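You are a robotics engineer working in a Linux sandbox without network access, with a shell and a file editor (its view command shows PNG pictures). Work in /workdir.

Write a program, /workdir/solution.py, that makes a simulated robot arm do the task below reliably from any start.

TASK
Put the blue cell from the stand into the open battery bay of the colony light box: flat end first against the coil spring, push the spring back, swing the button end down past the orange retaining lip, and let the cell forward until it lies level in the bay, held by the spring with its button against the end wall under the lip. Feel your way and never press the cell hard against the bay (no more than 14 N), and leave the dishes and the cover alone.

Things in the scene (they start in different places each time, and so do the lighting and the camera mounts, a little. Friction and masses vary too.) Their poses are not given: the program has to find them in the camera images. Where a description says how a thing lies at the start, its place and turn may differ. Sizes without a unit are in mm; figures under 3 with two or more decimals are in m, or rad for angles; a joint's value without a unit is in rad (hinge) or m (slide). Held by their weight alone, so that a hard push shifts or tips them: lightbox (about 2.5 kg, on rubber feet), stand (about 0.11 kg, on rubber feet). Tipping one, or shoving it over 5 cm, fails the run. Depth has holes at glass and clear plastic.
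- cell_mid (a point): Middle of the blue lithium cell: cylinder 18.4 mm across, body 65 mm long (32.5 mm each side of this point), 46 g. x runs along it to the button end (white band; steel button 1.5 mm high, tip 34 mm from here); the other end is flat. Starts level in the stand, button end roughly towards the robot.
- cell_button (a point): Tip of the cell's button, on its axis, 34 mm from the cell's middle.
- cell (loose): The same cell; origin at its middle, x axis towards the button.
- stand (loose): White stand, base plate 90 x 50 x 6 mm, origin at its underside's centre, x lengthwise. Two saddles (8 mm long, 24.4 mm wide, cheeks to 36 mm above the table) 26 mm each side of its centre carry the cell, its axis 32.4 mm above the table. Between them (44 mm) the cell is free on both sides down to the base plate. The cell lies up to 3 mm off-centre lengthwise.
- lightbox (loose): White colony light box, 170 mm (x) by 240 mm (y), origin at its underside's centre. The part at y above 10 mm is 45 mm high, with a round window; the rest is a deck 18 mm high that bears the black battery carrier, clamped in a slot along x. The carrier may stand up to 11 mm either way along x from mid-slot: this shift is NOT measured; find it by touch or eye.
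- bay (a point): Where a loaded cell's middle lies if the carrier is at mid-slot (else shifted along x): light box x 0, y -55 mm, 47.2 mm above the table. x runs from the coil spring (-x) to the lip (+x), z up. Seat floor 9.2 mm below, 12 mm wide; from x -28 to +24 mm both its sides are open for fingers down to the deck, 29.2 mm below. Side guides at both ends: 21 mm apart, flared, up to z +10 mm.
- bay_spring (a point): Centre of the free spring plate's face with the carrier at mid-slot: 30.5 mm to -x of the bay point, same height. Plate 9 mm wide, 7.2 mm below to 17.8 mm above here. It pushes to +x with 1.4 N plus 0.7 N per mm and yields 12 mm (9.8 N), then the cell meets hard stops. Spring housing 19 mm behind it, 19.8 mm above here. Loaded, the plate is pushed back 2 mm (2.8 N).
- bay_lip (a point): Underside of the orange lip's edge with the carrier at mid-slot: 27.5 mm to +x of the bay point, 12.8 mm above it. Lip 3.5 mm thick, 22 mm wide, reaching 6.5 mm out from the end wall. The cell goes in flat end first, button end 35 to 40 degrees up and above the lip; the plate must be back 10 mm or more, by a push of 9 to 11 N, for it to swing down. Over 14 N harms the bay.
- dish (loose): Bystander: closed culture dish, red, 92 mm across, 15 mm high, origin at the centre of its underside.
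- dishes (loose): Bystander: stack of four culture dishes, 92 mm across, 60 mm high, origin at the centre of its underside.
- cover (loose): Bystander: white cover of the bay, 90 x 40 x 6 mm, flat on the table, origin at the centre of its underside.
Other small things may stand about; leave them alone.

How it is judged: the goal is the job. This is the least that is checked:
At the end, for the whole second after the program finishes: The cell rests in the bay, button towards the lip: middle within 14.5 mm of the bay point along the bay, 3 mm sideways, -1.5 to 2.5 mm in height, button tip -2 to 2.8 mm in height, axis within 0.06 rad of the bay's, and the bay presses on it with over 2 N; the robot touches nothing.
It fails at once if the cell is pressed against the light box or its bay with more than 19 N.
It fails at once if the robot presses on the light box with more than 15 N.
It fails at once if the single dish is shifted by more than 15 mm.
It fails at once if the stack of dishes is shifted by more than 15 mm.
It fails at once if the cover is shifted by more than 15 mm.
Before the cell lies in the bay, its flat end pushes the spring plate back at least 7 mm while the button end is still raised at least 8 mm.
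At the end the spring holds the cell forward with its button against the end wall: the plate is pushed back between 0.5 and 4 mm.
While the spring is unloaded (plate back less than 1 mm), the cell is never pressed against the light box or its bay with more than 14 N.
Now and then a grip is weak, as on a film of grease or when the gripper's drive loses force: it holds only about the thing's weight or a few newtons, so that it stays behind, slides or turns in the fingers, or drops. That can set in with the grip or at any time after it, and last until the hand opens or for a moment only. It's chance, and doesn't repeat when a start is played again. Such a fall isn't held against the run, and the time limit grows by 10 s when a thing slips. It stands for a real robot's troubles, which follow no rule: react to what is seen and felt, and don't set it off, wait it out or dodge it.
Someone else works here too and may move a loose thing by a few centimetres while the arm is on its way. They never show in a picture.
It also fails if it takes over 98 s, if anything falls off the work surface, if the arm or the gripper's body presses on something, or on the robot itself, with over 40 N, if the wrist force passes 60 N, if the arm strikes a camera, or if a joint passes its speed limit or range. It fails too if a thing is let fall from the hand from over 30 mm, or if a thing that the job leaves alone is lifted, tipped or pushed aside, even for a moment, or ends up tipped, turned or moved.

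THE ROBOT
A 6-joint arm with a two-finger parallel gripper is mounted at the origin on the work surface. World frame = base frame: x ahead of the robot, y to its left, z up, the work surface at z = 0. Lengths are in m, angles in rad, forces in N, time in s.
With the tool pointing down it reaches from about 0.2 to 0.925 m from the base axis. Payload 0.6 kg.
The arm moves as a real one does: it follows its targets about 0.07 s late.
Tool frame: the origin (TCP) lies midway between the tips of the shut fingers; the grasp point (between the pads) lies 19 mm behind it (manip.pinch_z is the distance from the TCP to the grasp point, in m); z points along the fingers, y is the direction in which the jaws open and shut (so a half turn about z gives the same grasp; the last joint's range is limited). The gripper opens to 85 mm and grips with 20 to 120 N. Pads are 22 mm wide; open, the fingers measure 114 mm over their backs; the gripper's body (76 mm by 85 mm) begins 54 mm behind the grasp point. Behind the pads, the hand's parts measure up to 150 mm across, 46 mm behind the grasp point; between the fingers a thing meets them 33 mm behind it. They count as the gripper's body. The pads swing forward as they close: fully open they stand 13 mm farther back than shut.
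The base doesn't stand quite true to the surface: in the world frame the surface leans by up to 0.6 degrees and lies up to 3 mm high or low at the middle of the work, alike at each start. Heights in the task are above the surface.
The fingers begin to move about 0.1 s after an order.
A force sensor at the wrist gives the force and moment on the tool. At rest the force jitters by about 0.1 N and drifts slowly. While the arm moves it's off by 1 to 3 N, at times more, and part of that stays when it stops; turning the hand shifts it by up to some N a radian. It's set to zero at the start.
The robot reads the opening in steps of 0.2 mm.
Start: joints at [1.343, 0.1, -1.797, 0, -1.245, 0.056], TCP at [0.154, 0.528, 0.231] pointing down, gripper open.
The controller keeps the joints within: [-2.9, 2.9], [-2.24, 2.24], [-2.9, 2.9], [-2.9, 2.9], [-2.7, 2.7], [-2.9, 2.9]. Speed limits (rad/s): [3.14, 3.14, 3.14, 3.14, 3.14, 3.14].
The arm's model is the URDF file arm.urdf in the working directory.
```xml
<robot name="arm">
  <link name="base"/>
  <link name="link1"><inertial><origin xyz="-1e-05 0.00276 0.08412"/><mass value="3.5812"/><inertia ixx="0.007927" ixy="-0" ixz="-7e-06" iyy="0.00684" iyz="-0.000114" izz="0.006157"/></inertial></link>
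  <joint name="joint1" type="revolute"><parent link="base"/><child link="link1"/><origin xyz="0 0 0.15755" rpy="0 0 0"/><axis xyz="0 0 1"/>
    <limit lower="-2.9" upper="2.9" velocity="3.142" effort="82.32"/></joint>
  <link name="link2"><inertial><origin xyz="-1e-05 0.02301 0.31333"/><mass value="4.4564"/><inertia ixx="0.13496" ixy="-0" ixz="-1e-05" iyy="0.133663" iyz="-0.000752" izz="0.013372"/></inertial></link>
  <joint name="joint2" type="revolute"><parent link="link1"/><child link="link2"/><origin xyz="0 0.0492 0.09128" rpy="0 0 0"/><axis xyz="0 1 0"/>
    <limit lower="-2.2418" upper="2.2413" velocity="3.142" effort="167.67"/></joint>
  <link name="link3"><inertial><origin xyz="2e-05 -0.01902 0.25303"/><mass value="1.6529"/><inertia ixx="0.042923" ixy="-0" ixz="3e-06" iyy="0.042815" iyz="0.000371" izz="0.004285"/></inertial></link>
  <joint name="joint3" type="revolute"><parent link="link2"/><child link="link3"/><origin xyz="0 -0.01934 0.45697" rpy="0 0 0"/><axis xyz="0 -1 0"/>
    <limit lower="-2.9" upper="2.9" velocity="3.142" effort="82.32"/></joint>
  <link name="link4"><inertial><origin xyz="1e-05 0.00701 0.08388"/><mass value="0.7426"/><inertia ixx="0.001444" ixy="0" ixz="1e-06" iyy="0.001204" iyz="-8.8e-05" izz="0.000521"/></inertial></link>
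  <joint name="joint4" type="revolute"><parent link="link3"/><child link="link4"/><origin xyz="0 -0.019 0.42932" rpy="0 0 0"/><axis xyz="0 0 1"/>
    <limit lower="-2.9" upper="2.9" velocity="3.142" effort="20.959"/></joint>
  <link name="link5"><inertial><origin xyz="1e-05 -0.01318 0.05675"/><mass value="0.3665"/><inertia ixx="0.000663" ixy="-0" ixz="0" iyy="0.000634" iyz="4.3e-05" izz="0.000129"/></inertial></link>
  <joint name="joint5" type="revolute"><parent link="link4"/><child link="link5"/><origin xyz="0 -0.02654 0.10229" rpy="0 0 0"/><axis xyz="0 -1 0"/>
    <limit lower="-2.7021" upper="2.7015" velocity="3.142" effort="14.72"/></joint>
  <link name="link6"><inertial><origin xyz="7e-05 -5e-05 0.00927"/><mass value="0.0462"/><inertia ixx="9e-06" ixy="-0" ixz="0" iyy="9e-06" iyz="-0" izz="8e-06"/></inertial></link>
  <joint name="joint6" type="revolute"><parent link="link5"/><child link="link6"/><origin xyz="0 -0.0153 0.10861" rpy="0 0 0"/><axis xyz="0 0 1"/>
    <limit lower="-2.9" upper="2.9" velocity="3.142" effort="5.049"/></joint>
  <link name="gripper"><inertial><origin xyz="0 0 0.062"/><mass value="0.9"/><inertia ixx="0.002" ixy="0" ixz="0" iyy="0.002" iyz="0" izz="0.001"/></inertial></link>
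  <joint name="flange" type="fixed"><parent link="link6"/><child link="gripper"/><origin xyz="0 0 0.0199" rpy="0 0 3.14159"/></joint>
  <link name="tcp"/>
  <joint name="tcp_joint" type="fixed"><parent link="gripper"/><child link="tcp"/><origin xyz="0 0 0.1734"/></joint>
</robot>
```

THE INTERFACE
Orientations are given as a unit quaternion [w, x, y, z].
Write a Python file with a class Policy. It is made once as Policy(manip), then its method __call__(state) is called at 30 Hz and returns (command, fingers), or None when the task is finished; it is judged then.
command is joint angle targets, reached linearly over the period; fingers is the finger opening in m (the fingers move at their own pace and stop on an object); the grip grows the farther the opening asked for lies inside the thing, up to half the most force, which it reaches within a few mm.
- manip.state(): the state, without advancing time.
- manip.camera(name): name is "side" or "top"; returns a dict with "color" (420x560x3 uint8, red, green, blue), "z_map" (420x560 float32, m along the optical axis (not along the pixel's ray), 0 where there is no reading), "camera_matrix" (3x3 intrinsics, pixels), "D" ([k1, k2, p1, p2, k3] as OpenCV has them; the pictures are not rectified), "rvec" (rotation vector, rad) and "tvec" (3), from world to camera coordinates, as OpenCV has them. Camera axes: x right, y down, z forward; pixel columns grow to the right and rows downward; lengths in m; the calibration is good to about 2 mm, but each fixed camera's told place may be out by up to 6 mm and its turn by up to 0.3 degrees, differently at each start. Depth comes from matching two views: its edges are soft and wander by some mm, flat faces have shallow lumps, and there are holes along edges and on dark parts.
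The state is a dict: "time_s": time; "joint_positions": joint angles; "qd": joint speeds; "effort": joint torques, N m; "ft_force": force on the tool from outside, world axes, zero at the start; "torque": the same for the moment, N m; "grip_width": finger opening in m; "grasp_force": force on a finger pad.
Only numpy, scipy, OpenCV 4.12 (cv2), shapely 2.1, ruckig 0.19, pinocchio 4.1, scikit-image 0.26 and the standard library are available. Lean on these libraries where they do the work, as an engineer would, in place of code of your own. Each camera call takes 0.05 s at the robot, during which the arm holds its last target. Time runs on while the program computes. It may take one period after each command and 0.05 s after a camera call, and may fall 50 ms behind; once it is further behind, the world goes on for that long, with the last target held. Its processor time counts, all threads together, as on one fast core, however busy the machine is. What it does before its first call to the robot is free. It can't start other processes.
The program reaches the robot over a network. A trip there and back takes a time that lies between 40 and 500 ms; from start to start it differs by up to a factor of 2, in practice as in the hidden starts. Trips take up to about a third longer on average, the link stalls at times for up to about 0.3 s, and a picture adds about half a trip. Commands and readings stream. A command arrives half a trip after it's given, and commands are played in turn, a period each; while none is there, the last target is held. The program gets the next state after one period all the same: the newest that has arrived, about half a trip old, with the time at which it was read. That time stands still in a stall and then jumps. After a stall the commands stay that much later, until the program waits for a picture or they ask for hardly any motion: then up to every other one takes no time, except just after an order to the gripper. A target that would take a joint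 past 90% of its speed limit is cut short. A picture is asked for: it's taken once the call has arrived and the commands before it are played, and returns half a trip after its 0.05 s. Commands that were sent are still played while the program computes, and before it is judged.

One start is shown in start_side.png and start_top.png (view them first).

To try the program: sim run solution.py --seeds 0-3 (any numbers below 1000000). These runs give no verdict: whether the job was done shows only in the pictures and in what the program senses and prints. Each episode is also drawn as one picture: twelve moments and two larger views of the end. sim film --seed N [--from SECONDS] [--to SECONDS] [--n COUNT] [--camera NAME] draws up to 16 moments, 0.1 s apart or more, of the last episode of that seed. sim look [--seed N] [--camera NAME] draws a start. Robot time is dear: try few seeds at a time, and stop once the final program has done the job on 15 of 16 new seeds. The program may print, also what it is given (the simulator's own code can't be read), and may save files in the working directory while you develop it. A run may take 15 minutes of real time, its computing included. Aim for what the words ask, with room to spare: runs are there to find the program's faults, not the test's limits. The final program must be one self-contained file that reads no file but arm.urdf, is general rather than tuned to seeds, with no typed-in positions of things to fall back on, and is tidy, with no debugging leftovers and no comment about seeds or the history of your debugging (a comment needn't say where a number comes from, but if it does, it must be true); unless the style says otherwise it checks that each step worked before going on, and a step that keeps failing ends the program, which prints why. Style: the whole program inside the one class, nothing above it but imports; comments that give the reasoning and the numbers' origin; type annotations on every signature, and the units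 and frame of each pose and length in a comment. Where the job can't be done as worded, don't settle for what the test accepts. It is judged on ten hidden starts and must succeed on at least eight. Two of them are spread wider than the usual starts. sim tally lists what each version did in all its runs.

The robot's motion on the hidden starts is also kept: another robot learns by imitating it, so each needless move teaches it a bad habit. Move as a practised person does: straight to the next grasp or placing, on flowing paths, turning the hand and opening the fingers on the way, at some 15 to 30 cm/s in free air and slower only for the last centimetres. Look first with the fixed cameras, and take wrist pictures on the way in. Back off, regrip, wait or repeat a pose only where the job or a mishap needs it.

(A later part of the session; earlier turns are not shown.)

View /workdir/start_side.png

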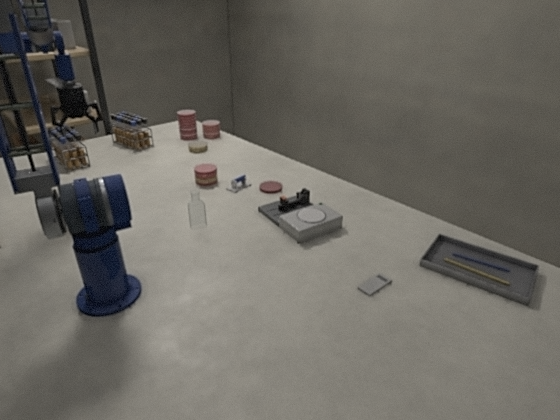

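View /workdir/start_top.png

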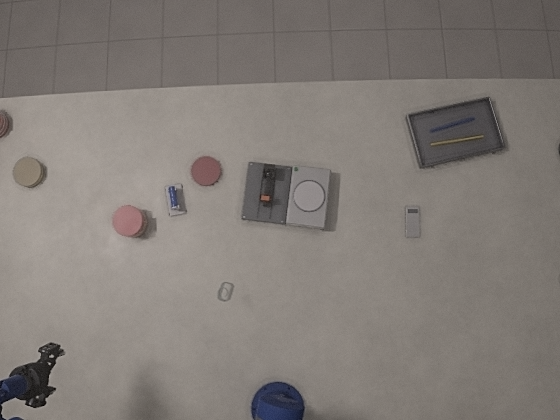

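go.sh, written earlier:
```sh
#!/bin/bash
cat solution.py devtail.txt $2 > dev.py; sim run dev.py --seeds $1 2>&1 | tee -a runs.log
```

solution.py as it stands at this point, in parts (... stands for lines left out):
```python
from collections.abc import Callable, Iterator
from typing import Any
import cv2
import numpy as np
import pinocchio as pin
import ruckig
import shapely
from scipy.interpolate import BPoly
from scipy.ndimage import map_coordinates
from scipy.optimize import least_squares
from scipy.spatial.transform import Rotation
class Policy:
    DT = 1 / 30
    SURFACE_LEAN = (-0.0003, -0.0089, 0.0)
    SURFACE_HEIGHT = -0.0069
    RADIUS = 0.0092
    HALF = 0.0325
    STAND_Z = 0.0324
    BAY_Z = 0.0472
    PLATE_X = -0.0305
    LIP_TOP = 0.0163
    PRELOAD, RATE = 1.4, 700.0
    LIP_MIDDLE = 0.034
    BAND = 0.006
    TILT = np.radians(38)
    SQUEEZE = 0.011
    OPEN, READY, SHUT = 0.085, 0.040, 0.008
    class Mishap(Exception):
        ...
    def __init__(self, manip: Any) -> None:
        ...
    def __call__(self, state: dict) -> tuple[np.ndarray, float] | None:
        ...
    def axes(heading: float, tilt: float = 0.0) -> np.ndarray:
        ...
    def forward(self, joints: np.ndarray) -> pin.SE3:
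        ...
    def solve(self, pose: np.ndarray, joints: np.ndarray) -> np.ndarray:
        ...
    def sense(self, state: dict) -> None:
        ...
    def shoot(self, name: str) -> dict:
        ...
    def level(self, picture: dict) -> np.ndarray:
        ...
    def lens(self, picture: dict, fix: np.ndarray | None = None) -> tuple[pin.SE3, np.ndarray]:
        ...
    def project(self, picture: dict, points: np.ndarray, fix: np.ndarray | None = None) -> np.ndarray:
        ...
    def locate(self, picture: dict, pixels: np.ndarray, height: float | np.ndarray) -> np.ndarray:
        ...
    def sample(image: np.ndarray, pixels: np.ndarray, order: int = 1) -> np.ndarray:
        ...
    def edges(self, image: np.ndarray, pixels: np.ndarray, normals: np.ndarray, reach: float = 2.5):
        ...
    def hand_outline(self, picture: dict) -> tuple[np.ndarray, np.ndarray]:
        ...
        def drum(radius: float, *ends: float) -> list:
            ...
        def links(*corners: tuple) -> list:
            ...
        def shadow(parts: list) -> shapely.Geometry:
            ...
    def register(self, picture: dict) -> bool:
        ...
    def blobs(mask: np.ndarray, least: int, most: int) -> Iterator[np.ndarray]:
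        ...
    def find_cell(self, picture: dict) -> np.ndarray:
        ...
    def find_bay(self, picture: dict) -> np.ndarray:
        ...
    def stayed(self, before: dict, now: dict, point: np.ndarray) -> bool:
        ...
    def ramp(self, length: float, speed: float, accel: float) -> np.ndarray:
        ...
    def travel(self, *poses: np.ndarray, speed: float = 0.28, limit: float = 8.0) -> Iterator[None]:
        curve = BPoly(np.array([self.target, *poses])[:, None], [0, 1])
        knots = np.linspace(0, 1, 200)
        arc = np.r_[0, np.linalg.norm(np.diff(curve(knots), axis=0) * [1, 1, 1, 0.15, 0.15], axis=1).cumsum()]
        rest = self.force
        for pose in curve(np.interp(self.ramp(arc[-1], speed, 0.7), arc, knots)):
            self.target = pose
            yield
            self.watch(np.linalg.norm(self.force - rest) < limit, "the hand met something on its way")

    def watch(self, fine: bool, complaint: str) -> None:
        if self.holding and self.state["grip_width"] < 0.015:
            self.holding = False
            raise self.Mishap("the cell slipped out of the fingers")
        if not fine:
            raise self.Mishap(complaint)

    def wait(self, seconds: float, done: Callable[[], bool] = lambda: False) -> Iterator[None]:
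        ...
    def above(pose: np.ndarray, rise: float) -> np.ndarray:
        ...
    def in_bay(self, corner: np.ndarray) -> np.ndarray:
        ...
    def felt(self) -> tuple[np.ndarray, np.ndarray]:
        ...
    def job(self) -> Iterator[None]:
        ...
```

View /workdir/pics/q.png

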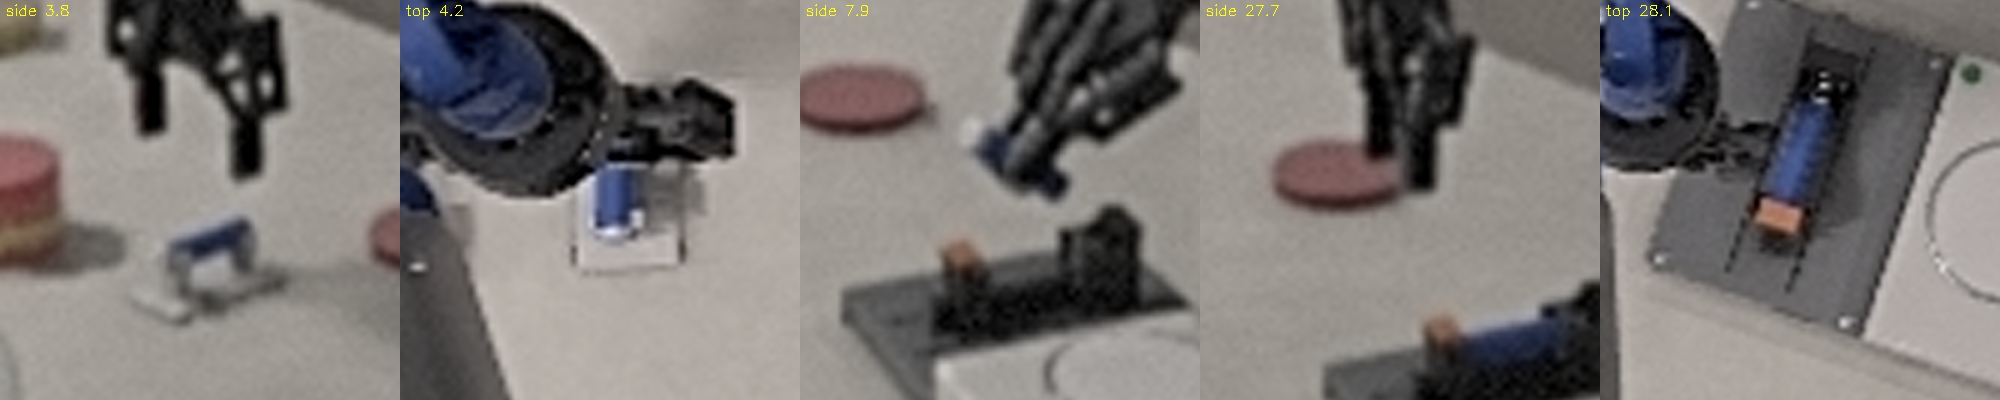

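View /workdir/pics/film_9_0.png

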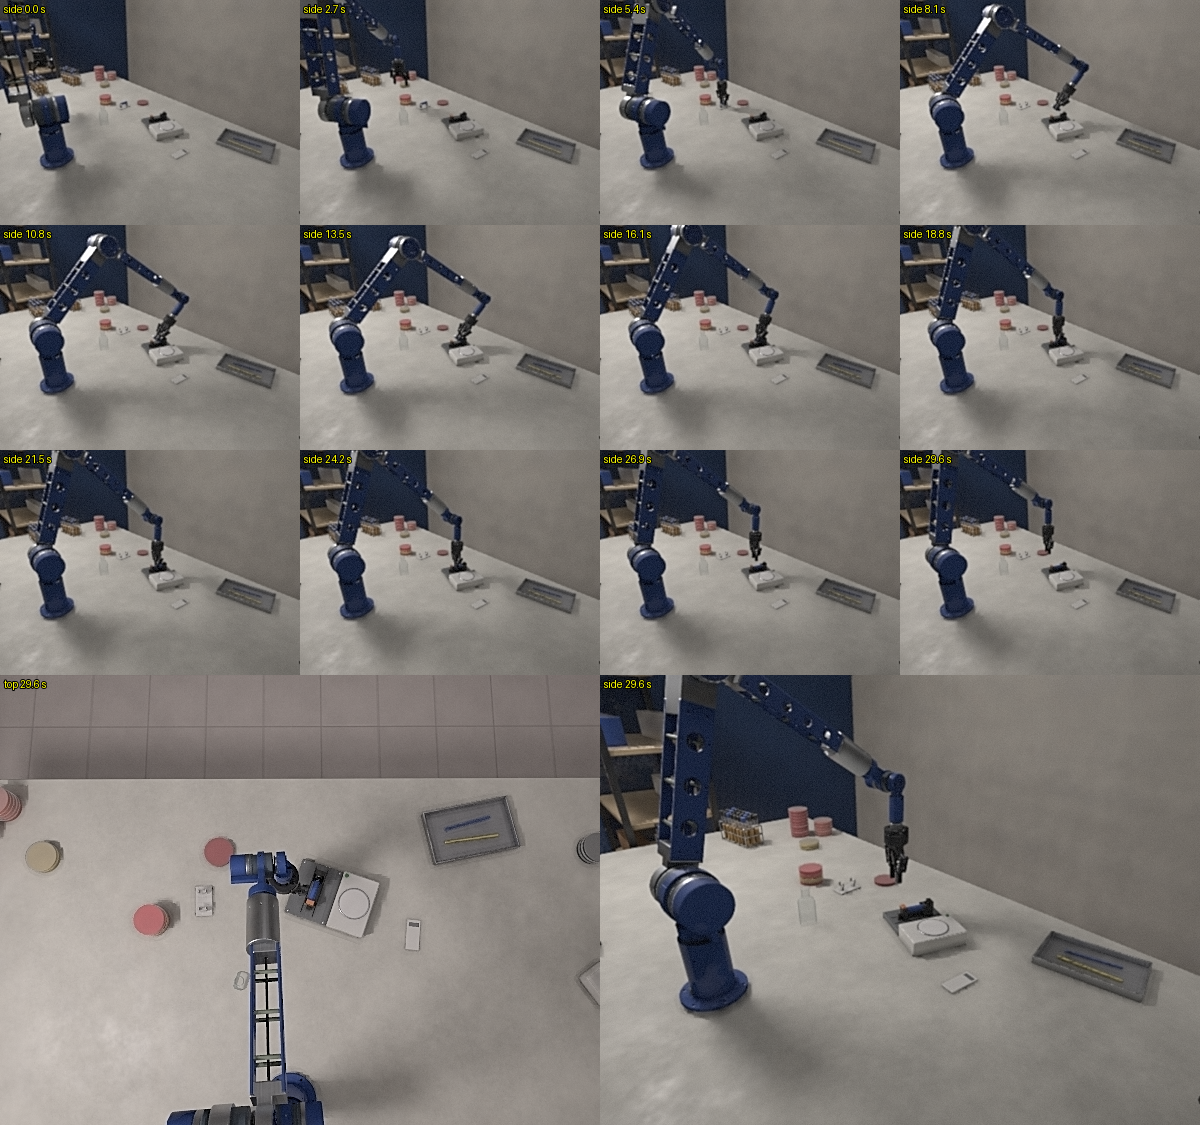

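```bash
cd /workdir; cp solution.py v1.py; cat > solution.py <<'E'
from collections.abc import Callable, Generator, Iterator
from typing import Any

import cv2
import numpy as np
import pinocchio as pin
import ruckig
import shapely
from scipy.interpolate import BPoly
from scipy.ndimage import distance_transform_edt, map_coordinates, uniform_filter
from scipy.optimize import least_squares
from scipy.spatial.transform import Rotation


class Policy:
    """Loads the cell into the light box's battery bay.

    The top camera, registered on the hand's own outline, places the cell and the bay to a millimetre or two.
    The spring, the seat and the end wall are then found by feel. The job is a generator: each yield is one period.

    Units are m, rad, N and s, unless a comment says mm or px. Frames:
      table  the world frame, leant and lowered so that the work surface is z = 0; used unless another is named.
      bay    origin at a loaded cell's middle, x towards the lip, z up.
      tool   origin at the TCP, z along the fingers, y along the jaws' travel.
    A pose is [x, y, z, heading, tilt] in the table frame. Heading is where the cell's button points, tilt is how
    far it is raised. A hand pose is the TCP's place, with the angles of a cell held square in the fingers.
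    A corner is [x, y, z, tilt] in the bay frame: the top of the held cell's flat end, which meets the spring plate.
    """

    DT = 1 / 30  # s, control period
    ATTEMPTS = 6

    # How the base stands to the surface, alike at each start; measured by touching it at three points.
    SURFACE_LEAN = (-0.0003, -0.0089, 0.0)  # rad, rotation vector, world frame
    SURFACE_HEIGHT = -0.0069  # m, world z of the surface's plane at the base axis

    # From the task's description.
    RADIUS, HALF = 0.0092, 0.0325  # m, the cell's radius and half its body's length
    STAND_Z, BAY_Z = 0.0324, 0.0472  # m, the cell's axis above the table in the stand and in the bay
    PLATE_X = -0.0305  # m, bay frame: the free spring plate
    LIP_X, LIP_TOP = 0.0275, 0.0163  # m, bay frame: the lip's upper edge
    TILT = np.radians(38)  # within the 35 to 40 degrees asked for
    PUSH = 9.3  # N: the plate is 11.3 mm back, between the 10 mm needed and the hard stops at 12 mm

    # Measured in pictures and force traces.
    LIP_MIDDLE = 0.035  # m, bay frame: x of the middle of the orange patch
    BAND = 0.006  # m, length of the white band at the button end
    SPRING_FELT = 620.0  # N/m: the 0.7 N/mm spring in series with the fingers
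    ARM_GIVE = 0.00017  # m/N by which the arm falls short of its target when it pushes along the bay

    SWING_Z = RADIUS + 0.002  # m, bay frame: the corner's height, mid-way in the 3.6 mm play between seat and lip
    OPEN, READY, LOOSE, SHUT = 0.085, 0.034, 0.025, 0.008  # m, finger openings

    class Mishap(Exception):
        """A step went wrong; another attempt may work."""

    class Hopeless(Exception):
        """Nothing more can be tried."""

    def __init__(self, manip: Any) -> None:
        self.manip = manip
        self.model = pin.buildModelFromUrdf("arm.urdf")
        self.data = self.model.createData()
        self.tcp = self.model.getFrameId("tcp")
        self.table = pin.SE3(pin.exp3(np.array(self.SURFACE_LEAN)), np.array([0, 0, self.SURFACE_HEIGHT]))
        self.steps: Iterator[None] | None = None
        self.fingers = self.OPEN  # m, opening asked for
        self.holding = False
        self.depth = 0.0  # m from the TCP back to the held cell's axis
        self.stride = np.zeros(5)  # change of the target pose in the last period
        self.tare = np.zeros(3)  # N, bay frame: the force reading with nothing touched
        self.rays: np.ndarray | None = None  # top camera frame: each pixel's ray, scaled to z = 1
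        self.mount: pin.SE3 | None = None  # the top camera, levelled on the surface
        self.fix = np.zeros(4)  # its further correction: x, y (m), turn about z (rad), focal length (share)
        self.sightings: list[tuple[np.ndarray, np.ndarray]] = []  # points of the hand (m) and where they showed (px)
        self.side_shift: np.ndarray | None = None  # px by which the side camera's pictures are off

    def __call__(self, state: dict) -> tuple[np.ndarray, float] | None:
        """Returns joint targets (rad) and the finger opening (m), or None at the end."""
        self.sense(state)
        if self.steps is None:
            self.joints = np.array(state["joint_positions"])
            self.home, self.target = self.pose.copy(), self.pose.copy()
            self.steps = self.job()
        before = self.target
        try:
            next(self.steps)
            self.joints = self.solve(self.target)
        except StopIteration:
            return None
        except self.Hopeless as reason:
            print(f"Giving up: {reason}.")
            return None
        self.stride = self.target - before
        return self.joints, self.fingers

    # ------------------------------------------------------------------ the job

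    def job(self) -> Iterator[None]:
        """Looks, picks and loads until a picture shows the cell in its place."""
        self.top, self.side = self.shoot("top"), self.shoot("side")
        self.register()
        self.cell, self.bay = self.find_cell(), self.find_bay()
        if self.cell is None or self.bay is None:
            raise self.Hopeless("the cell or the light box is not in sight")
        yield from self.approach()
        for _ in range(self.ATTEMPTS):
            lookout = self.cell
            try:
                in_bay = self.lies_in_bay()
                square = yield from self.pick()
                if square and not in_bay:
                    square = yield from self.carry()
                if square:
                    lookout = self.bay
                    yield from self.load()
                else:
                    yield from self.set_down()
                    lookout = self.target
            except self.Mishap as mishap:
                print(f"At {self.state['time_s']:.1f} s {mishap}.")
                yield from self.brake()
            yield from self.let_go()
            yield from self.look_for_cell(lookout)
            if self.is_loaded():
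                print("The cell lies in the bay.")
                return
        raise self.Hopeless(f"the cell is not in the bay after {self.ATTEMPTS} attempts")

    def approach(self) -> Iterator[None]:
        """Brings the open hand just over the cell, registers the cameras on it there and sees if things have moved."""
        hover = self.backed(self.cell, 0.045)
        try:
            yield from self.travel(self.backed(hover, 0.08), hover)
        except self.Mishap as mishap:
            raise self.Hopeless(mishap) from mishap
        side, top = self.shoot("side"), self.shoot("top")
        self.side_shift = self.hand_shift(side)
        if not self.register(top):
            print("The hand's outline is unclear over the cell; relying on the first picture.")
        # The hand now hides the cell from above, so it is placed anew in the first picture, if it is still there.
        cell = self.find_cell() if self.stayed(side, self.cell[:3]) else None
        self.top, self.side = top, side
        self.update_bay()
        cell = self.find_cell() if cell is None else cell
        if cell is None:
            print("The cell has been moved.")
            yield from self.look_for_cell(self.cell)
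        else:
            self.cell = cell

    def look_for_cell(self, near: np.ndarray) -> Iterator[None]:
        """Draws the empty hand out of the top camera's way and finds the cell, expected near a pose."""
        for view in (self.aside(near), self.home):
            try:
                yield from self.travel(self.backed(self.target, 0.05), self.backed(self.target, 0.1), view)
            except self.Mishap as mishap:
                raise self.Hopeless(mishap) from mishap
            self.top = self.shoot("top")
            self.update_bay()
            cell = self.find_cell()
            if cell is not None:
                self.cell = cell
                if not self.is_loaded() and not self.lies_in_bay():
                    self.side = self.shoot("side")
                return
        raise self.Hopeless("the cell is nowhere in sight")

    def pick(self) -> Generator[None, None, bool]:
        """Grips the cell. Returns whether it sits squarely enough in the fingers to be loaded."""
        grasp, opening, square = self.plan_grasp()
        self.fingers = opening
        far = np.linalg.norm(self.target[:2] - grasp[:2]) > 0.02
        way = [self.backed(grasp, back) for back in ((0.11, 0.06) if far else (0.03,))]
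        yield from self.travel(*way, grasp, speed=0.2 if far else 0.15)
        if not (yield from self.grip(self.SHUT if opening < 0.05 else 2 * self.HALF - 0.01)):
            raise self.Mishap("the fingers got no firm hold of the cell")
        return square

    def plan_grasp(self) -> tuple[np.ndarray, float, bool]:
        """Returns a hand pose for the cell, the opening (m) to come with, and whether that grasp is fit for loading."""
        cell, in_bay = self.cell, self.lies_in_bay()
        # A deeper grasp would bring the fingertips too near the lip; on a flat they must stay 2.5 mm above it.
        self.depth = 0.013 if cell[2] == self.STAND_Z else 0.009 if in_bay else self.RADIUS - 0.0025
        if cell[2] == self.STAND_Z or in_bay:
            return self.backed(cell, -self.depth), self.READY, True
        # A fallen cell may point where the last joint can't follow; it is then taken the other way round.
        ahead = self.facing(cell)
        follows = abs(cell[3] - ahead) < 2.5
        across = cell if follows else np.r_[cell[:3], self.nearest(cell[3] + np.pi, ahead), -cell[4]]
        options = [(self.backed(across, -self.depth), self.READY, follows and cell[4] == 0)]
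        # Against a wall only its ends are free. At that opening the pads stand 7 mm farther back.
        turned = min((self.nearest(cell[3] + turn, ahead) for turn in (-np.pi / 2, np.pi / 2)),
                     key=lambda heading: abs(heading - ahead))
        for shift in (0.0, -0.006, 0.006):
            place = cell[:3] + shift * self.axes(turned)[:, 0] - [0, 0, self.depth + 0.007]
            options.append((np.r_[place, turned, 0], self.OPEN, False))
        crowding = [self.crowding(pose, opening) for pose, opening, _ in options]
        print('DBG crowding', np.round(crowding, 4))
        return options[0 if crowding[0] < 0.002 else int(np.argmin(crowding))]

    def grip(self, opening: float) -> Generator[None, None, bool]:
        """Closes the fingers to an opening (m) inside the cell; returns whether they press on it properly."""
        self.fingers = opening
        yield from self.wait(1.5, lambda: self.state["grasp_force"] > 40)
        self.holding = self.state["grasp_force"] > 40 and self.state["grip_width"] > opening + 0.0035
        return self.holding

    def let_go(self) -> Iterator[None]:
        """Opens the fingers only a little, so that they fence the cell in until it has settled."""
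        self.holding = False
        self.fingers = self.LOOSE if self.fingers < 0.05 else self.OPEN
        yield from self.wait(1.0, lambda: self.state["grip_width"] > self.fingers - 0.003)

    def carry(self) -> Generator[None, None, bool]:
        """Takes the cell to just over the bay, tilting it on the way. Returns whether it still sits as gripped."""
        way = [self.backed(self.target, 0.05), self.backed(self.target, 0.11)]
        for _ in range(3):
            hover = self.hand_at(self.entry()) + [0, 0, 0.04, 0, 0]
            yield from self.travel(*way, *([hover + [0, 0, 0.04, 0, 0]] if way else []), hover)
            side = self.shoot("side")
            self.check_hold()
            if not self.sits_square(side):
                print("The cell has shifted in the fingers.")
                return False
            if self.stayed(side, self.bay[:3] + self.axes(self.bay[3]) @ [self.LIP_MIDDLE, 0, self.LIP_TOP]):
                return True
            print("The light box has been moved.")
            yield from self.travel(self.target + [0, 0.12, 0.01, 0, 0])
            self.top, self.side, way = self.shoot("top"), self.shoot("side"), []
            self.update_bay()
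        raise self.Hopeless("the light box does not stay put")

    def set_down(self) -> Iterator[None]:
        """Lays a badly held cell on a free patch of the table, turned towards the bay's heading, for a new grasp."""
        spot = self.free_spot()
        ahead = self.facing(spot)
        wanted = self.target[3] + self.bay[3] - self.cell[3] if self.target[2] < 0.07 else self.target[3]
        heading = np.clip(self.nearest(wanted, ahead), ahead - 2.3, ahead + 2.3)
        low = np.r_[spot, 0.025, heading, 0]
        yield from self.travel(self.target + [0, 0, 0.12, 0, 0], low + [0, 0, 0.16, 0, 0], low + [0, 0, 0.1, 0, 0], low)
        yield from self.wait(0.4)
        rest, lowest = self.force[2], 0.0015 if self.fingers < 0.05 else -0.005
        while self.target[2] > lowest and self.force[2] - rest < 3:
            self.target = self.target - [0, 0, 0.01 * self.DT, 0, 0]
            yield

    # ------------------------------------------------------------------ loading by feel

    def entry(self) -> np.ndarray:
        """The corner from which the push starts: 4 mm short of where the camera puts the plate."""
        return np.array([self.PLATE_X + 0.004, 0, self.SWING_Z, self.TILT])

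    def load(self) -> Iterator[None]:
        """Pushes the spring back, swings the cell down and lets it forward under the lip."""
        self.corner = self.felt()[0]
        wedged = self.corner[0] < self.PLATE_X - 0.004
        if wedged:
            self.tare = self.force @ self.axes(self.bay[3])
        else:
            yield from self.travel(self.hand_at(self.entry()), speed=0.06)
            self.corner = self.entry()
        try:
            if wedged:
                yield from self.push(0.002, 0.005)
            else:
                yield from self.find_plate()
                yield from self.push(0.007, 0.014)
            yield from self.swing()
        except self.Mishap:
            yield from self.ease_off()
            raise
        yield from self.settle()

    def step(self, along: float = 0.0, up: float = 0.0) -> Iterator[None]:
        """Moves the corner for one period at the given speeds (m/s, bay frame), yielding to guides and seat."""
        _, force = self.felt()
        # Friction on the plate makes up the dead bands. The gain is low enough for 7 N/mm and 0.5 s of delay.
        excess = force[1:] - np.clip(force[1:], [-1.5, -4.5], [1.5, 4.5])
        self.corner[:3] += np.r_[along, 0.0002 * excess + [0, up]] * self.DT
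        self.target = self.hand_at(self.corner)
        yield
        self.check_hold()
        if np.linalg.norm(self.felt()[1]) > 12.5:
            raise self.Mishap("the cell met something hard in the bay")

    def find_plate(self) -> Iterator[None]:
        """Creeps up to the spring plate, taking the force's zero in the gap before it."""
        start, free = self.corner[0], []
        while True:
            at, force = self.felt()
            if at[0] > start - 0.0015:
                # The readings trail the commands: the hand may still be coming down.
                if abs(at[2] - self.corner[2]) < 0.003 or not free:
                    free.append(force + self.tare)
                self.tare = np.median(free, axis=0)
            elif force[0] > 1.8:
                self.plate = at[0] + (force[0] - 1.4) / self.SPRING_FELT
                print('DBG plate', round((self.plate - self.PLATE_X) * 1000, 1), self.tare.round(2), len(free))
                return
            if at[0] < self.PLATE_X - 0.007:
                raise self.Mishap("the spring was not felt")
            yield from self.step(-0.006)

    def push(self, speed: float, reach: float) -> Iterator[None]:
        """Pushes the plate back until it resists with PUSH, at up to a speed (m/s) and over at most a reach (m)."""
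        start, begun = self.felt()[0][0], self.state["time_s"]
        slack = -np.inf  # m, bay frame: where the corner would be with no force on it, at the best seen
        while True:
            at, force = self.felt()
            if force[0] > self.PUSH - 0.3:
                print('DBG pushed', (at * 1000).round(1), force.round(2), (self.corner * 1000).round(1))
                return
            # While the cell is held fast, travel and force keep in step.
            origin = at[0] + force[0] / self.SPRING_FELT
            slack = max(slack, origin)
            if origin < slack - 0.003 or at[0] < start - reach or self.state["time_s"] > begun + 8:
                raise self.Mishap("the cell slid in the fingers instead of pushing the spring")
            # Aiming from the measured place and force keeps the link's delay out of the loop.
            goal = origin - self.PUSH / self.SPRING_FELT - self.PUSH * self.ARM_GIVE
            ahead = self.corner[0] - at[0] + force[0] * self.ARM_GIVE
            yield from self.step(-np.clip(4 * (self.corner[0] - goal), 0.0006 if ahead > -0.0005 else 0, speed))

    def swing(self) -> Iterator[None]:
        """Turns the cell level about its corner on the plate, keeping the spring back."""
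        for _ in range(3):
            start = self.corner[3]
            for turned in self.ramp(start, 0.18, 0.3):
                at, force = self.felt()
                if force[0] < 6:
                    break
                self.corner[3] = start - turned
                # The reading shifts as the hand turns, so only large departures from the push are corrected.
                yield from self.step(0.0008 * (force[0] - np.clip(force[0], self.PUSH - 0.8, self.PUSH + 1.2)))
            else:
                return
            # The grip has given way. Up to 22 degrees the lip's edge stops the cell within 2 mm and wedges it.
            if at[3] > np.radians(22):
                break
            print("The cell slipped against the lip; gripping it anew.")
            self.corner = at
            yield from self.regrip()
            yield from self.push(0.002, 0.006)
        raise self.Mishap("the cell slid in the fingers during the swing")

    def regrip(self) -> Iterator[None]:
        """Opens and closes the fingers on the cell where it is, with the hand at the present corner."""
        yield from self.let_go()
        yield from self.travel(self.hand_at(self.corner), speed=0.03)
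        if not (yield from self.grip(self.SHUT)):
            raise self.Mishap("the fingers got no firm hold of the cell")

    def settle(self) -> Iterator[None]:
        """Lets the level cell forward until the end wall takes the spring's force, and presses it onto its seat."""
        start = self.corner[0]
        level = []
        # The wall is 9 mm on, and the arm gives back 1.6 mm; the last 3 mm are felt slowly.
        while self.felt()[1][0] > 0.8 and self.corner[0] < start + 0.0135:
            gone = self.corner[0] - start
            down = -0.002 if gone > 0.005 and self.corner[2] > self.RADIUS + 0.001 else 0.0
            yield from self.step(0.007 if gone < 0.008 else 0.002, down)
        print('DBG wall', (self.felt()[0] * 1000).round(1), self.felt()[1].round(2), (self.corner * 1000).round(1), round(1000 * (self.corner[0] - start), 1))
        while self.felt()[1][2] < 4 and self.corner[2] > self.RADIUS - 0.003:
            yield from self.step(0, -0.0012)
        print('DBG floor', (self.felt()[0] * 1000).round(1), self.felt()[1].round(2), (self.corner * 1000).round(1))

    def ease_off(self) -> Iterator[None]:
        """Takes the force off a cell that didn't go in, so that it stays where it is when the fingers open."""
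        self.corner = self.felt()[0]
        self.target = self.hand_at(self.corner)
        yield from self.wait(0.5)
        while self.felt()[1][0] > 1.2 and self.corner[0] < self.PLATE_X:
            self.corner[0] += 0.003 * self.DT
            self.target = self.hand_at(self.corner)
            yield

    def hand_at(self, corner: np.ndarray) -> np.ndarray:
        """The hand pose that puts the held cell at a corner."""
        point = self.bay[:3] + self.axes(self.bay[3]) @ corner[:3]
        reach = self.axes(self.bay[3], corner[3]) @ [self.HALF, 0, -self.RADIUS - self.depth]
        return np.r_[point + reach, self.bay[3], corner[3]]

    def felt(self) -> tuple[np.ndarray, np.ndarray]:
        """The measured corner, and the force on the cell (N, bay frame)."""
        point = self.tool.act(np.array([self.HALF, 0, -self.RADIUS - self.depth]))
        axes = self.axes(self.bay[3])
        return np.r_[(point - self.bay[:3]) @ axes, self.pose[4]], self.force @ axes - self.tare

    # ------------------------------------------------------------------ moving

    def travel(self, *poses: np.ndarray, speed: float = 0.28) -> Iterator[None]:
        """Flows along the Bezier curve that hand poses span, to the last of them, at up to a speed (m/s)."""
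        curve = BPoly(np.array([self.target, *poses])[:, None], [0, 1])
        knots = np.linspace(0, 1, 200)
        # A radian of turning counts as 0.15 m of path.
        arc = np.r_[0, np.linalg.norm(np.diff(curve(knots), axis=0) * [1, 1, 1, 0.15, 0.15], axis=1).cumsum()]
        usual = self.force
        for pose in curve(np.interp(self.ramp(arc[-1], speed, 0.7), arc, knots)):
            self.target = pose
            yield
            self.check_hold()
            # The reading's own error in motion is a few newtons, and wanders as the hand turns.
            usual = usual + 0.03 * (self.force - usual)
            if np.linalg.norm(self.force - usual) > 9:
                self.target = self.pose
                yield from self.wait(0.1)
                raise self.Mishap("the hand met something on its way")

    def ramp(self, length: float, speed: float, acceleration: float) -> np.ndarray:
        """The distance covered after each period of a jerk-limited move from rest to rest (m or rad)."""
        wish, plan = ruckig.InputParameter(1), ruckig.Trajectory(1)
        wish.target_position, wish.max_velocity = [length], [speed]
        wish.max_acceleration, wish.max_jerk = [acceleration], [6 * acceleration]
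        ruckig.Ruckig(1).calculate(wish, plan)
        times = np.minimum(np.arange(self.DT, plan.duration + 1.01 * self.DT, self.DT), plan.duration)
        return np.array([plan.at_time(time)[0][0] for time in times])

    def brake(self) -> Iterator[None]:
        """Lets an interrupted move run out smoothly."""
        stride = self.stride
        if np.linalg.norm(stride[:3]) > 0.001:
            for share in np.linspace(0.85, 0.1, 6):
                self.target = self.target + share * stride
                yield

    def wait(self, seconds: float, done: Callable[[], bool] = lambda: False) -> Iterator[None]:
        """Holds still until done, for so many seconds at most."""
        for _ in range(round(seconds / self.DT)):
            if done():
                return
            yield

    def check_hold(self) -> None:
        """On the cell the fingers stay 7 mm wider than asked; without it they close up."""
        if self.holding and self.state["grip_width"] < self.fingers + 0.0035:
            self.holding = False
            raise self.Mishap("the cell slipped out of the fingers")

    def backed(self, pose: np.ndarray, distance: float) -> np.ndarray:
        """A pose drawn back along the fingers by a distance (m)."""
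        return np.r_[pose[:3] + distance * self.axes(*pose[3:5])[:, 2], pose[3:5]]

    def aside(self, near: np.ndarray) -> np.ndarray:
        """A hand pose 0.11 m left of the top camera's line of sight to a pose: the forearm is on the hand's left."""
        place = near[:2] + 0.1 * (self.mount.translation[:2] - near[:2]) + [0, 0.11]
        return np.r_[place, 0.12, self.target[3], 0]

    # ------------------------------------------------------------------ kinematics

    @staticmethod
    def axes(heading: float, tilt: float = 0.0) -> np.ndarray:
        """The axes of a cell with these angles, as columns: x towards the button, z up when it is level."""
        return Rotation.from_euler("ZY", [heading, -tilt]).as_matrix()

    @staticmethod
    def facing(place: np.ndarray) -> float:
        """The heading that points from a place at the base; the last joint is at mid-range there."""
        return np.arctan2(place[1], place[0]) + np.pi

    @staticmethod
    def nearest(angle: float, to: float) -> float:
        """An angle with whole turns added to bring it nearest to another."""
        return to + (angle - to + np.pi) % (2 * np.pi) - np.pi

    def forward(self, joints: np.ndarray) -> pin.SE3:
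        """The tool frame in the world frame."""
        pin.framesForwardKinematics(self.model, self.data, joints)
        return self.data.oMf[self.tcp].copy()

    def solve(self, pose: np.ndarray) -> np.ndarray:
        """The joint angles for a hand pose, by Newton's method from the last ones."""
        goal = self.table * pin.SE3(self.axes(*pose[3:]) * [-1, 1, -1], pose[:3].copy())
        joints = self.joints
        for _ in range(20):
            now = self.forward(joints)
            error = np.r_[goal.translation - now.translation, pin.log3(goal.rotation @ now.rotation.T)]
            if np.abs(error).max() < 1e-6 and (abs(joints) < self.model.upperPositionLimit - 0.02).all():
                return joints
            jacobian = pin.computeFrameJacobian(self.model, self.data, joints, self.tcp, pin.LOCAL_WORLD_ALIGNED)
            joints = joints + np.linalg.lstsq(jacobian, error, rcond=None)[0]
        raise self.Hopeless("the arm can't reach there")

    def sense(self, state: dict) -> None:
        """Takes the tool frame, the hand pose and the force (N) from a state, all in the table frame."""
        self.state = state
        self.tool = self.table.actInv(self.forward(np.array(state["joint_positions"])))
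        place, along = self.tool.translation, -self.tool.rotation[:, 0]
        heading = self.nearest(np.arctan2(along[1], along[0]), self.facing(place))
        self.pose = np.r_[place, heading, np.arcsin(along[2])]
        self.force = self.table.rotation.T @ state["ft_force"]

    # ------------------------------------------------------------------ cameras

    def shoot(self, name: str) -> dict:
        """Takes a picture and adds "mount", the camera's frame, and "rgb", in which the bare table is (1, 1, 1)."""
        picture = dict(self.manip.camera(name), name=name)
        self.sense(self.manip.state())
        told = pin.SE3(cv2.Rodrigues(picture["rvec"])[0], np.array(picture["tvec"], float).ravel())
        picture["mount"] = self.table.actInv(told.inverse())
        if name == "top":
            self.level(picture)
        x, y = np.mgrid[0.2:0.75:0.02, -0.4:0.5:0.02]
        table = self.project(picture, np.dstack([x, y, 0 * x]))
        white = [np.median(self.sample(picture["color"][..., channel], table, 0)) for channel in range(3)]
        picture["rgb"] = picture["color"] / np.float32(white)
        return picture

    def level(self, picture: dict) -> None:
        """Corrects the top camera's lean and height on the surface; adds "height" (m above it, NaN in holes)."""
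        depth, mount = picture["z_map"], picture["mount"]
        if self.rays is None:
            pixels = np.indices(depth.shape, dtype=np.float32)[::-1].reshape(2, -1).T.copy()
            rays = cv2.undistortPoints(pixels[:, None], picture["camera_matrix"], picture["D"])
            self.rays = np.dstack([rays.reshape(*depth.shape, 2), np.ones_like(depth)])
        seen = self.rays * depth[..., None]
        points = seen[::3, ::3].reshape(-1, 3) @ mount.rotation.T + mount.translation
        points = points[(abs(points - [0.5, 0, 0]) < [0.3, 0.6, 0.03]).all(axis=1)]
        terms = np.c_[points[:, :2], np.ones(len(points))]
        flat = np.ones(len(points), bool)
        for band in (0.012, 0.008, 0.007, 0.007):  # m; depth scatters by 3 mm
            plane = np.linalg.lstsq(terms[flat], points[flat, 2], rcond=None)[0]
            flat = abs(terms @ plane - points[:, 2]) < band
        mount = pin.SE3(pin.exp3(np.array([-plane[1], plane[0], 0])), np.array([0, 0, -plane[2]])) * mount
        picture["height"] = np.where(depth > 0, seen @ mount.rotation[2] + mount.translation[2], np.nan)
        # The camera doesn't move, so all its pictures share the first one's frame, and with it the registration.
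        if self.mount is None:
            self.mount = mount
        picture["mount"] = self.mount

    def lens(self, picture: dict, fix: np.ndarray | None = None) -> tuple[pin.SE3, np.ndarray]:
        """A picture's camera frame and matrix, corrected as far as is known, or with a trial fix."""
        mount, matrix = picture["mount"], picture["camera_matrix"].copy()
        if picture["name"] == "top":
            fix = self.fix if fix is None else fix
            mount = pin.SE3(self.axes(fix[2]) @ mount.rotation, mount.translation + [fix[0], fix[1], 0])
            matrix[[0, 1], [0, 1]] *= 1 + fix[3]
        return mount, matrix

    def project(self, picture: dict, points: np.ndarray, fix: np.ndarray | None = None) -> np.ndarray:
        """The pixels (column, row) of points (m)."""
        mount, matrix = self.lens(picture, fix)
        local = (np.reshape(points, (-1, 3)) - mount.translation) @ mount.rotation
        return cv2.projectPoints(local, np.zeros(3), np.zeros(3), matrix, picture["D"])[0][:, 0]

    def locate(self, picture: dict, pixels: np.ndarray, point: np.ndarray, normal: np.ndarray) -> np.ndarray:
        """Where (m) the rays of pixels meet the plane through a point (m) with a normal."""
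        mount, matrix = self.lens(picture)
        rays = cv2.undistortPoints(np.array(pixels, float).reshape(-1, 1, 2), matrix, picture["D"])[:, 0]
        rays = np.c_[rays, np.ones(len(rays))] @ mount.rotation.T
        return mount.translation + rays * ((point - mount.translation) @ normal / (rays @ normal))[:, None]

    def at_height(self, pixels: np.ndarray, height: float) -> np.ndarray:
        """The points (m) at a height (m) that pixels of the top picture show."""
        return self.locate(self.top, pixels, np.array([0, 0, height]), np.array([0, 0, 1]))

    def heights(self, points: np.ndarray) -> np.ndarray:
        """The heights (m) that the top picture shows in the directions of points (m)."""
        return self.sample(self.top["height"], self.project(self.top, points), 0).reshape(points.shape[:-1])

    @staticmethod
    def sample(image: np.ndarray, pixels: np.ndarray, order: int = 1) -> np.ndarray:
        """An image's values at pixels (column, row)."""
        return map_coordinates(image, [pixels[..., 1], pixels[..., 0]], order=order)

    def edges(self, image: np.ndarray, pixels: np.ndarray, normals: np.ndarray,
              reach: float) -> tuple[np.ndarray, np.ndarray, np.ndarray]:
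        """How far (px) along each normal the image brightens most, and its values before and beyond that."""
        steps = np.arange(-reach, reach + 0.1, 0.25)
        profile = self.sample(image, pixels[:, None] + normals[:, None] * steps[:, None])
        rise = np.diff(profile, axis=1)
        weight = np.clip(rise - 0.4 * rise.max(axis=1, keepdims=True), 0, None) + 1e-9
        return weight @ (steps[1:] - 0.125) / weight.sum(axis=1), profile[:, 2], profile[:, -1]

    def hand_outline(self, picture: dict) -> tuple[np.ndarray, np.ndarray]:
        """Pixels on the outline that the fully open hand should have, and their outward normals."""
        def drum(radius: float, *ends: float) -> list:
            turn = np.linspace(0, 2 * np.pi, 40, endpoint=False)
            return [[(radius * np.cos(angle), radius * np.sin(angle), z) for angle in turn for z in ends]]

        def links(*corners: tuple[float, float, float]) -> list:
            return [[(sx * x, sy * y, z) for x, y, z in corners for sx in (-1, 1)] for sy in (-1, 1)]

        def silhouette(parts: list) -> shapely.Geometry:
            solids = [np.array(part) / 1000 @ self.tool.rotation.T + self.tool.translation for part in parts]
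            return shapely.union_all([shapely.multipoints(self.project(picture, solid)).convex_hull for solid in solids])

        # Tool frame, mm. The body and the fingers' outer links were fitted to pictures of the hand at known poses;
        # the wrist, the inner links and the pads are only rough, and serve to mask what they may hide.
        exact = silhouette(drum(36.5, -169.5, -126)
                           + links((12.6, 52, -108), (12.6, 67.3, -108), (12.1, 64, -60), (12.1, 72.9, -60)))
        rough = silhouette(drum(27, -170, -300) + links((21, 0, -130), (21, 44, -125), (21, 56, -58), (21, 0, -75))
                           + links((13, 40, -60), (13, 57, -60), (13, 57, -18), (13, 40, -11))).buffer(1)
        rims = [part.exterior for part in shapely.get_parts(shapely.orient_polygons(exact))]
        behind, pixels, ahead = (
            np.vstack([shapely.get_coordinates(rim.interpolate((np.arange(rim.length) + step) % rim.length))
                       for rim in rims]) for step in (-1.2, 0, 1.2))
        chord = np.linalg.norm(ahead - behind, axis=1)  # short at corners, which blur rounds off
        normals = (ahead - behind)[:, ::-1] * [1, -1] / chord[:, None]
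        keep = (chord > 2.3) & ~shapely.contains_xy(rough, *pixels.T)
        return pixels[keep], normals[keep]

    def hand_shift(self, picture: dict) -> np.ndarray | None:
        """How far (px) the black hand shows from where it should, or None if too little of its outline is clear."""
        red = picture["rgb"][..., 0]  # the red dishes are as bright as the table in this channel
        pixels, normals = self.hand_outline(picture)
        shifts = np.mgrid[-7:8, -7:8].reshape(2, -1).T[:, None]  # px; covers the 6 mm and 0.3 degrees
        inner, outer = (self.sample(red, pixels + shifts + side * normals).clip(0.3, 0.7) for side in (-1.2, 1.2))
        shift = shifts[(outer - inner).sum(axis=1).argmax(), 0]
        for _ in range(3):
            offset, inside, outside = self.edges(red, pixels + shift, normals, 2.5)
            good = (inside < 0.5) & (outside > 0.7)
            if good.sum() < 15 or np.linalg.eigvalsh(normals[good].T @ normals[good])[0] < 1.5:
                print('DBG noreg', picture['name'], good.sum())
                return None
            shift = shift + least_squares(lambda more: normals[good] @ more - offset[good], [0, 0],
                                          loss="cauchy", f_scale=0.3).x
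        print('DBG reg', picture['name'], shift.round(2), good.sum(), np.median(abs(offset[good])).round(2))
        return shift

    def register(self, picture: dict | None = None) -> bool:
        """Refits the top camera to all sightings of the hand, this picture's included; returns whether it showed."""
        picture = picture or self.top
        shift = self.hand_shift(picture)
        if shift is None:
            return False
        centre = self.tool.act(np.array([0, 0, -0.12]))  # m, tool frame: amid the parts that make the outline
        self.sightings.append((centre, self.project(picture, centre)[0] + shift))
        points, seen = map(np.array, zip(*self.sightings))
        spread = np.array([0.01, 0.01, 0.003, 0.003])  # how large the fix is likely to be; a sighting is good to 0.2 px
        self.fix = least_squares(
            lambda fix: np.r_[(self.project(picture, points, fix) - seen).ravel() / 0.2, fix / spread],
            self.fix, x_scale=spread).x
        print('DBG fix', (self.fix * 1000).round(1))
        return True

    # ------------------------------------------------------------------ finding things

    @staticmethod
    def blobs(mask: np.ndarray, least: int, most: int) -> Iterator[tuple[np.ndarray, np.ndarray]]:
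        """The rows and columns of each patch of a fitting area (px), with a rim of one pixel."""
        count, labels, stats, _ = cv2.connectedComponentsWithStats(mask.astype(np.uint8))
        for label in range(1, count):
            if least <= stats[label, cv2.CC_STAT_AREA] <= most:
                yield np.nonzero(cv2.dilate((labels == label).astype(np.uint8), np.ones((3, 3))))

    def find_cell(self) -> np.ndarray | None:
        """The cell's pose, from the blue patch of its size in the top picture; None if it is hidden, even in part."""
        rgb, height = self.top["rgb"], self.top["height"]
        blue = rgb[..., 2] - rgb[..., 0]
        by_arm = cv2.dilate((height > 0.11).astype(np.uint8), np.ones((3, 3))) > 0
        found = []
        for rows, columns in self.blobs(blue > 0.13, 60, 260):
            pixels, seen = np.c_[columns, rows], height[rows, columns]
            share = blue[rows, columns] / np.percentile(blue[rows, columns], 80)
            core = (share > 0.7) & np.isfinite(seen)
            if core.sum() < 15 or by_arm[rows, columns].sum() > 3:
                continue
            weight = np.clip(2 * share - 0.5, 0, 1)
            z = np.percentile(seen[core], 60) - 0.0063  # m; soft depth edges read the cell's back 3 mm low
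            points = self.at_height(pixels, z)
            middle = np.average(points, axis=0, weights=weight)
            spread, directions = np.linalg.eigh(np.cov(points[:, :2].T, aweights=weight, ddof=0))
            width, length = np.sqrt(12 * spread)
            if not (0.013 < width < 0.028 and 0.040 < length < 0.072):
                continue
            along = np.r_[directions[:, 1], 0]
            slope, z = np.polyfit((points[core] - middle) @ along, seen[core] - 0.0057, 1)
            print('DBG cell', middle.round(4), 'z', z.round(4), 'slope', slope.round(2), 'size', width.round(4), length.round(4))
            found.append((abs(length - 0.059) + abs(width - 0.02),
                          self.cell_pose(np.average(pixels, axis=0, weights=weight), z, along, slope)))
        return min(found, key=lambda entry: entry[0])[1] if found else None

    def cell_pose(self, pixel: np.ndarray, z: float, along: np.ndarray, slope: float) -> np.ndarray:
        """The cell's pose, given its blue part's middle (px), height (m), direction either way, and slope that way."""
        # The height of a resting place is better known than depth can tell; so is that a cell lies level there.
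        tilt = np.arctan(slope) if abs(slope) > 0.13 else 0.0
        middle = self.at_height(pixel, z)[0]
        on_box = hasattr(self, "bay") and (abs(self.in_bay_frame(middle)[:2] - [0, 0.055]) < [0.1, 0.12]).all()
        for rest in () if on_box or tilt else (self.RADIUS, self.STAND_Z):
            if abs(z - rest) < 0.004:
                middle = np.r_[self.at_height(pixel, rest)[0, :2], rest]
        # The button end is white and stands above the table for some mm beyond the blue; the flat end does neither.
        axis = along * np.cos(tilt) + [0, 0, np.sin(tilt)]
        patch = np.array([a * axis + b * np.cross(along, [0, 0, 1]) for a in (0.031, 0.0325, 0.034) for b in (-0.003, 0, 0.003)])
        ends = np.array([middle + patch, middle - patch])
        white = self.sample(self.top["rgb"][..., 0], self.project(self.top, ends)).reshape(2, -1).mean(axis=1)
        raised = np.nan_to_num(self.heights(ends) - ends[..., 2]).mean(axis=1)
        evidence = (white[0] - white[1]) / 0.1 + (raised[0] - raised[1]) / 0.004
        print('DBG ends', white.round(2), raised.round(4), evidence.round(1), 'toward robot', np.sign(-along @ middle))
        if middle[2] == self.STAND_Z:
            evidence = -along @ middle  # in the stand it points roughly at the robot
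        elif on_box and abs(self.in_bay_frame(middle)[1]) < 0.008:
            evidence = along @ self.axes(self.bay[3])[:, 0]  # in the bay it lies as it was brought
        sign = 1 if evidence > 0 else -1
        middle[:2] += sign * axis[:2] * self.BAND / 2
        middle[2] += sign * axis[2] * self.BAND / 2
        heading = self.nearest(np.arctan2(sign * along[1], sign * along[0]), self.facing(middle))
        pose = np.r_[middle, heading, sign * tilt]
        return self.leaning(pose) if on_box and self.lies_in_bay(pose) and pose[4] > np.radians(23) else pose

    def leaning(self, pose: np.ndarray) -> np.ndarray:
        """Refines the pose of a cell that stands on the seat and leans on the lip: its x there fixes all the rest."""
        tilts = np.radians(np.arange(24, 45, 0.1))
        foot = self.LIP_X - (self.LIP_TOP + self.RADIUS) / np.tan(tilts)
        xs = foot + self.HALF * np.cos(tilts) - self.RADIUS * np.sin(tilts)
        tilt = np.interp(self.in_bay_frame(pose[:3])[0], xs, tilts)
        z = self.BAY_Z - self.RADIUS + self.HALF * np.sin(tilt) + self.RADIUS * np.cos(tilt)
        print('DBG leaning', pose.round(4), round(z, 4), round(tilt, 3))
        return np.r_[pose[:2], z, pose[3], tilt]

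    def in_bay_frame(self, point: np.ndarray) -> np.ndarray:
        """A point (m) in the bay frame."""
        return (point - self.bay[:3]) @ self.axes(self.bay[3])

    def lies_in_bay(self, pose: np.ndarray | None = None) -> bool:
        """Whether the cell, or a pose for it, lies along the bay, loaded or not."""
        pose = self.cell if pose is None else pose
        return (abs(self.in_bay_frame(pose[:3]) - [0, 0, 0.008]) < [0.02, 0.006, 0.014]).all() and np.cos(pose[3] - self.bay[3]) > 0.97

    def is_loaded(self) -> bool:
        """Whether the cell lies level on the seat and forward; wedged against the lip it would be 7 mm farther back."""
        x, _, z = self.in_bay_frame(self.cell[:3])
        print('DBG final', (self.in_bay_frame(self.cell[:3]) * 1000).round(1), round(self.cell[3] - self.bay[3], 3), round(self.cell[4], 3))
        return self.lies_in_bay() and self.cell[4] == 0 and x > -0.005 and z < 0.004

    def update_bay(self) -> None:
        """Places the bay anew if the top picture shows it."""
        bay = self.find_bay()
        if bay is not None:
            self.bay = bay

    def find_bay(self) -> np.ndarray | None:
        """The bay's pose: its place from the orange lip, which shifts with the carrier, its heading from the box."""
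        rgb, lip_z = self.top["rgb"], self.BAY_Z + self.LIP_TOP
        orange = (rgb[..., 0] - rgb[..., 2] > 0.2) & (rgb[..., 1] - rgb[..., 2] > 0.04)
        found = []
        for rows, columns in self.blobs(orange & ~(abs(self.top["height"] - lip_z) > 0.02), 20, 90):
            # Brightness is sharper than colour in these pictures, and the lip is bright on black.
            red = rgb[rows, columns, 0]
            weight = np.clip((red / np.percentile(red, 85) - 0.4) / 0.45, 0, 1)
            lip = np.average(self.at_height(np.c_[columns, rows], lip_z), axis=0, weights=weight)
            heading, _ = self.match_box(lip, np.arange(0, 2 * np.pi, 0.12))
            heading, misfit = self.match_box(lip, heading + np.arange(-0.12, 0.12, 0.015))
            if misfit < 0.0075:
                found.append((misfit, lip, heading))
        if not found:
            return None
        misfit, lip, heading = min(found, key=lambda entry: entry[0])
        for _ in range(3):
            heading += self.box_skew(lip, heading)
        place = lip - self.LIP_MIDDLE * self.axes(heading)[:, 0]
        print('DBG bay', place.round(4), heading.round(4), misfit.round(4), self.dbg)
        return np.r_[place[:2], self.BAY_Z, self.nearest(heading, self.facing(place)), 0]

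    def match_box(self, lip: np.ndarray, headings: np.ndarray) -> tuple[float, float]:
        """The heading at which the box's shape about the lip (m) fits the heights best, and the mean misfit (m)."""
        x, y = np.mgrid[-0.105:0.115:0.012, -0.09:0.21:0.012].reshape(2, -1)  # m, bay frame
        x, y = x[abs(y) > 0.02], y[abs(y) > 0.02]  # leaves out the carrier
        z = ((abs(x) < 0.085) & (y > -0.065) & (y < 0.175)) * np.where(y > 0.065, 0.045, 0.018)
        shape = np.c_[x - self.LIP_MIDDLE, y, z]
        seen = self.heights(np.array([shape @ self.axes(heading).T + [*lip[:2], 0] for heading in headings]))
        misfit = np.where(seen > 0.11, 0.007, np.fmin(abs(seen - z), 0.015)).mean(axis=1)  # the arm tells nothing
        return headings[misfit.argmin()], misfit.min()

    def box_skew(self, lip: np.ndarray, heading: float) -> float:
        """The angle between a heading and the two long edges of the dark deck, which flank the lip (m)."""
        axes, run, lines = self.axes(heading), np.linspace(-0.068, 0.068, 45), []
        for side, z in ((1, 0.045), (-1, 0.018)):
            points = np.r_[lip[:2], z] + np.outer(run - self.LIP_MIDDLE, axes[:, 0]) + side * 0.065 * axes[:, 1]
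            pixels = self.project(self.top, points)
            outward = self.project(self.top, points + side * 0.001 * axes[:, 1]) - pixels
            scale = np.linalg.norm(outward, axis=1)  # px per mm
            offset, inside, outside = self.edges(self.top["rgb"][..., 1], pixels, outward / scale[:, None], 3.5)
            good = (outside - inside > 0.1) & ~(self.heights(points) > 0.07)
            lines.append((1000 * run[good], (side * offset / scale)[good]))  # mm along, mm across
        fit = least_squares(lambda p: np.concatenate([p[i] + p[2] * x - y for i, (x, y) in enumerate(lines)]),
                            np.zeros(3), loss="cauchy", f_scale=0.5).x
        self.dbg = fit[:2].round(1)
        return fit[2]

    def stayed(self, side: dict, point: np.ndarray) -> bool:
        """Whether what is at and below a point (m) shows in a new side picture just where it did in the last."""
        u, v = np.rint(self.project(side, point)[0]).astype(int)
        patch = self.side["color"][v - 4:v + 14, u - 14:u + 15]
        match = cv2.matchTemplate(side["color"][v - 20:v + 30, u - 30:u + 31], patch, cv2.TM_CCOEFF_NORMED)
        _, score, _, place = cv2.minMaxLoc(match)
        print('DBG stayed', round(score, 2), place)
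        return place == (16, 16) and score > 0.6

    def sits_square(self, side: dict) -> bool:
        """Whether the side picture shows the held cell's blue, either side of the fingers, where it should be."""
        if self.side_shift is None:
            return True
        axes = self.tool.rotation * [-1, 1, -1]
        middle = self.tool.translation + self.depth * axes[:, 2]
        u, v = np.rint(self.project(side, middle)[0] + self.side_shift).astype(int)
        rgb = side["rgb"][v - 20:v + 21, u - 20:u + 21]
        blue = cv2.GaussianBlur(rgb[..., 2] - rgb[..., 0], (3, 3), 0)
        rows, columns = np.nonzero(blue > max(0.07, 0.35 * blue.max()))
        if len(rows) < 8:
            print('DBG noblue')
            return True
        pixels = np.c_[columns + u - 20, rows + v - 20] - self.side_shift
        along, _, up = ((self.locate(side, pixels, middle, axes[:, 1]) - middle) @ axes).T
        print('DBG held', len(rows), blue.max().round(2), (1000 * np.array([along.min(), along.max(), along.mean(), up.mean()])).round(1), np.polyfit(along, up, 1).round(4))
        return True

    def crowding(self, grasp: np.ndarray, opening: float) -> float:
        """How far (m), on average, things stand up into the way of the worse finger at a hand pose and opening (m)."""
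        x, y = np.mgrid[-0.011:0.012:0.0037, 0:0.013:0.003].reshape(2, -1)  # m, a fingertip's footprint
        floor = self.cell[2] - self.RADIUS
        tips = np.array([np.c_[x, side * (opening / 2 + y), 0 * x] for side in (-1, 1)])
        seen = self.heights(tips @ self.axes(grasp[3]).T + [*grasp[:2], floor + 0.01])
        return np.clip(np.nan_to_num(seen - floor - 0.003, nan=0.01), 0, None).mean(axis=1).max()

    def free_spot(self) -> np.ndarray:
        """The place [x, y] (m) nearest the hand with 9 cm of bare table all round, well within the arm's reach."""
        grid = 0.005  # m
        x, y = np.mgrid[0.2:0.85:grid, -0.5:0.6:grid]
        seen = self.heights(np.dstack([x, y, 0 * x]))
        # Glass shows as holes. Averaging over 2 cm keeps noise and single holes from counting.
        bare = uniform_filter(np.nan_to_num(seen, nan=0.015), 4) < 0.0045
        room = grid * distance_transform_edt(np.pad(bare, 1))[1:-1, 1:-1]
        fits = (room > 0.09) & (abs(np.hypot(x, y) - 0.52) < 0.18)
        if not fits.any():
            raise self.Hopeless("there is no room to lay the cell down")
        spots = np.c_[x[fits], y[fits]]
        return spots[np.linalg.norm(spots - self.target[:2], axis=1).argmin()]
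E
./go.sh 1-4
```

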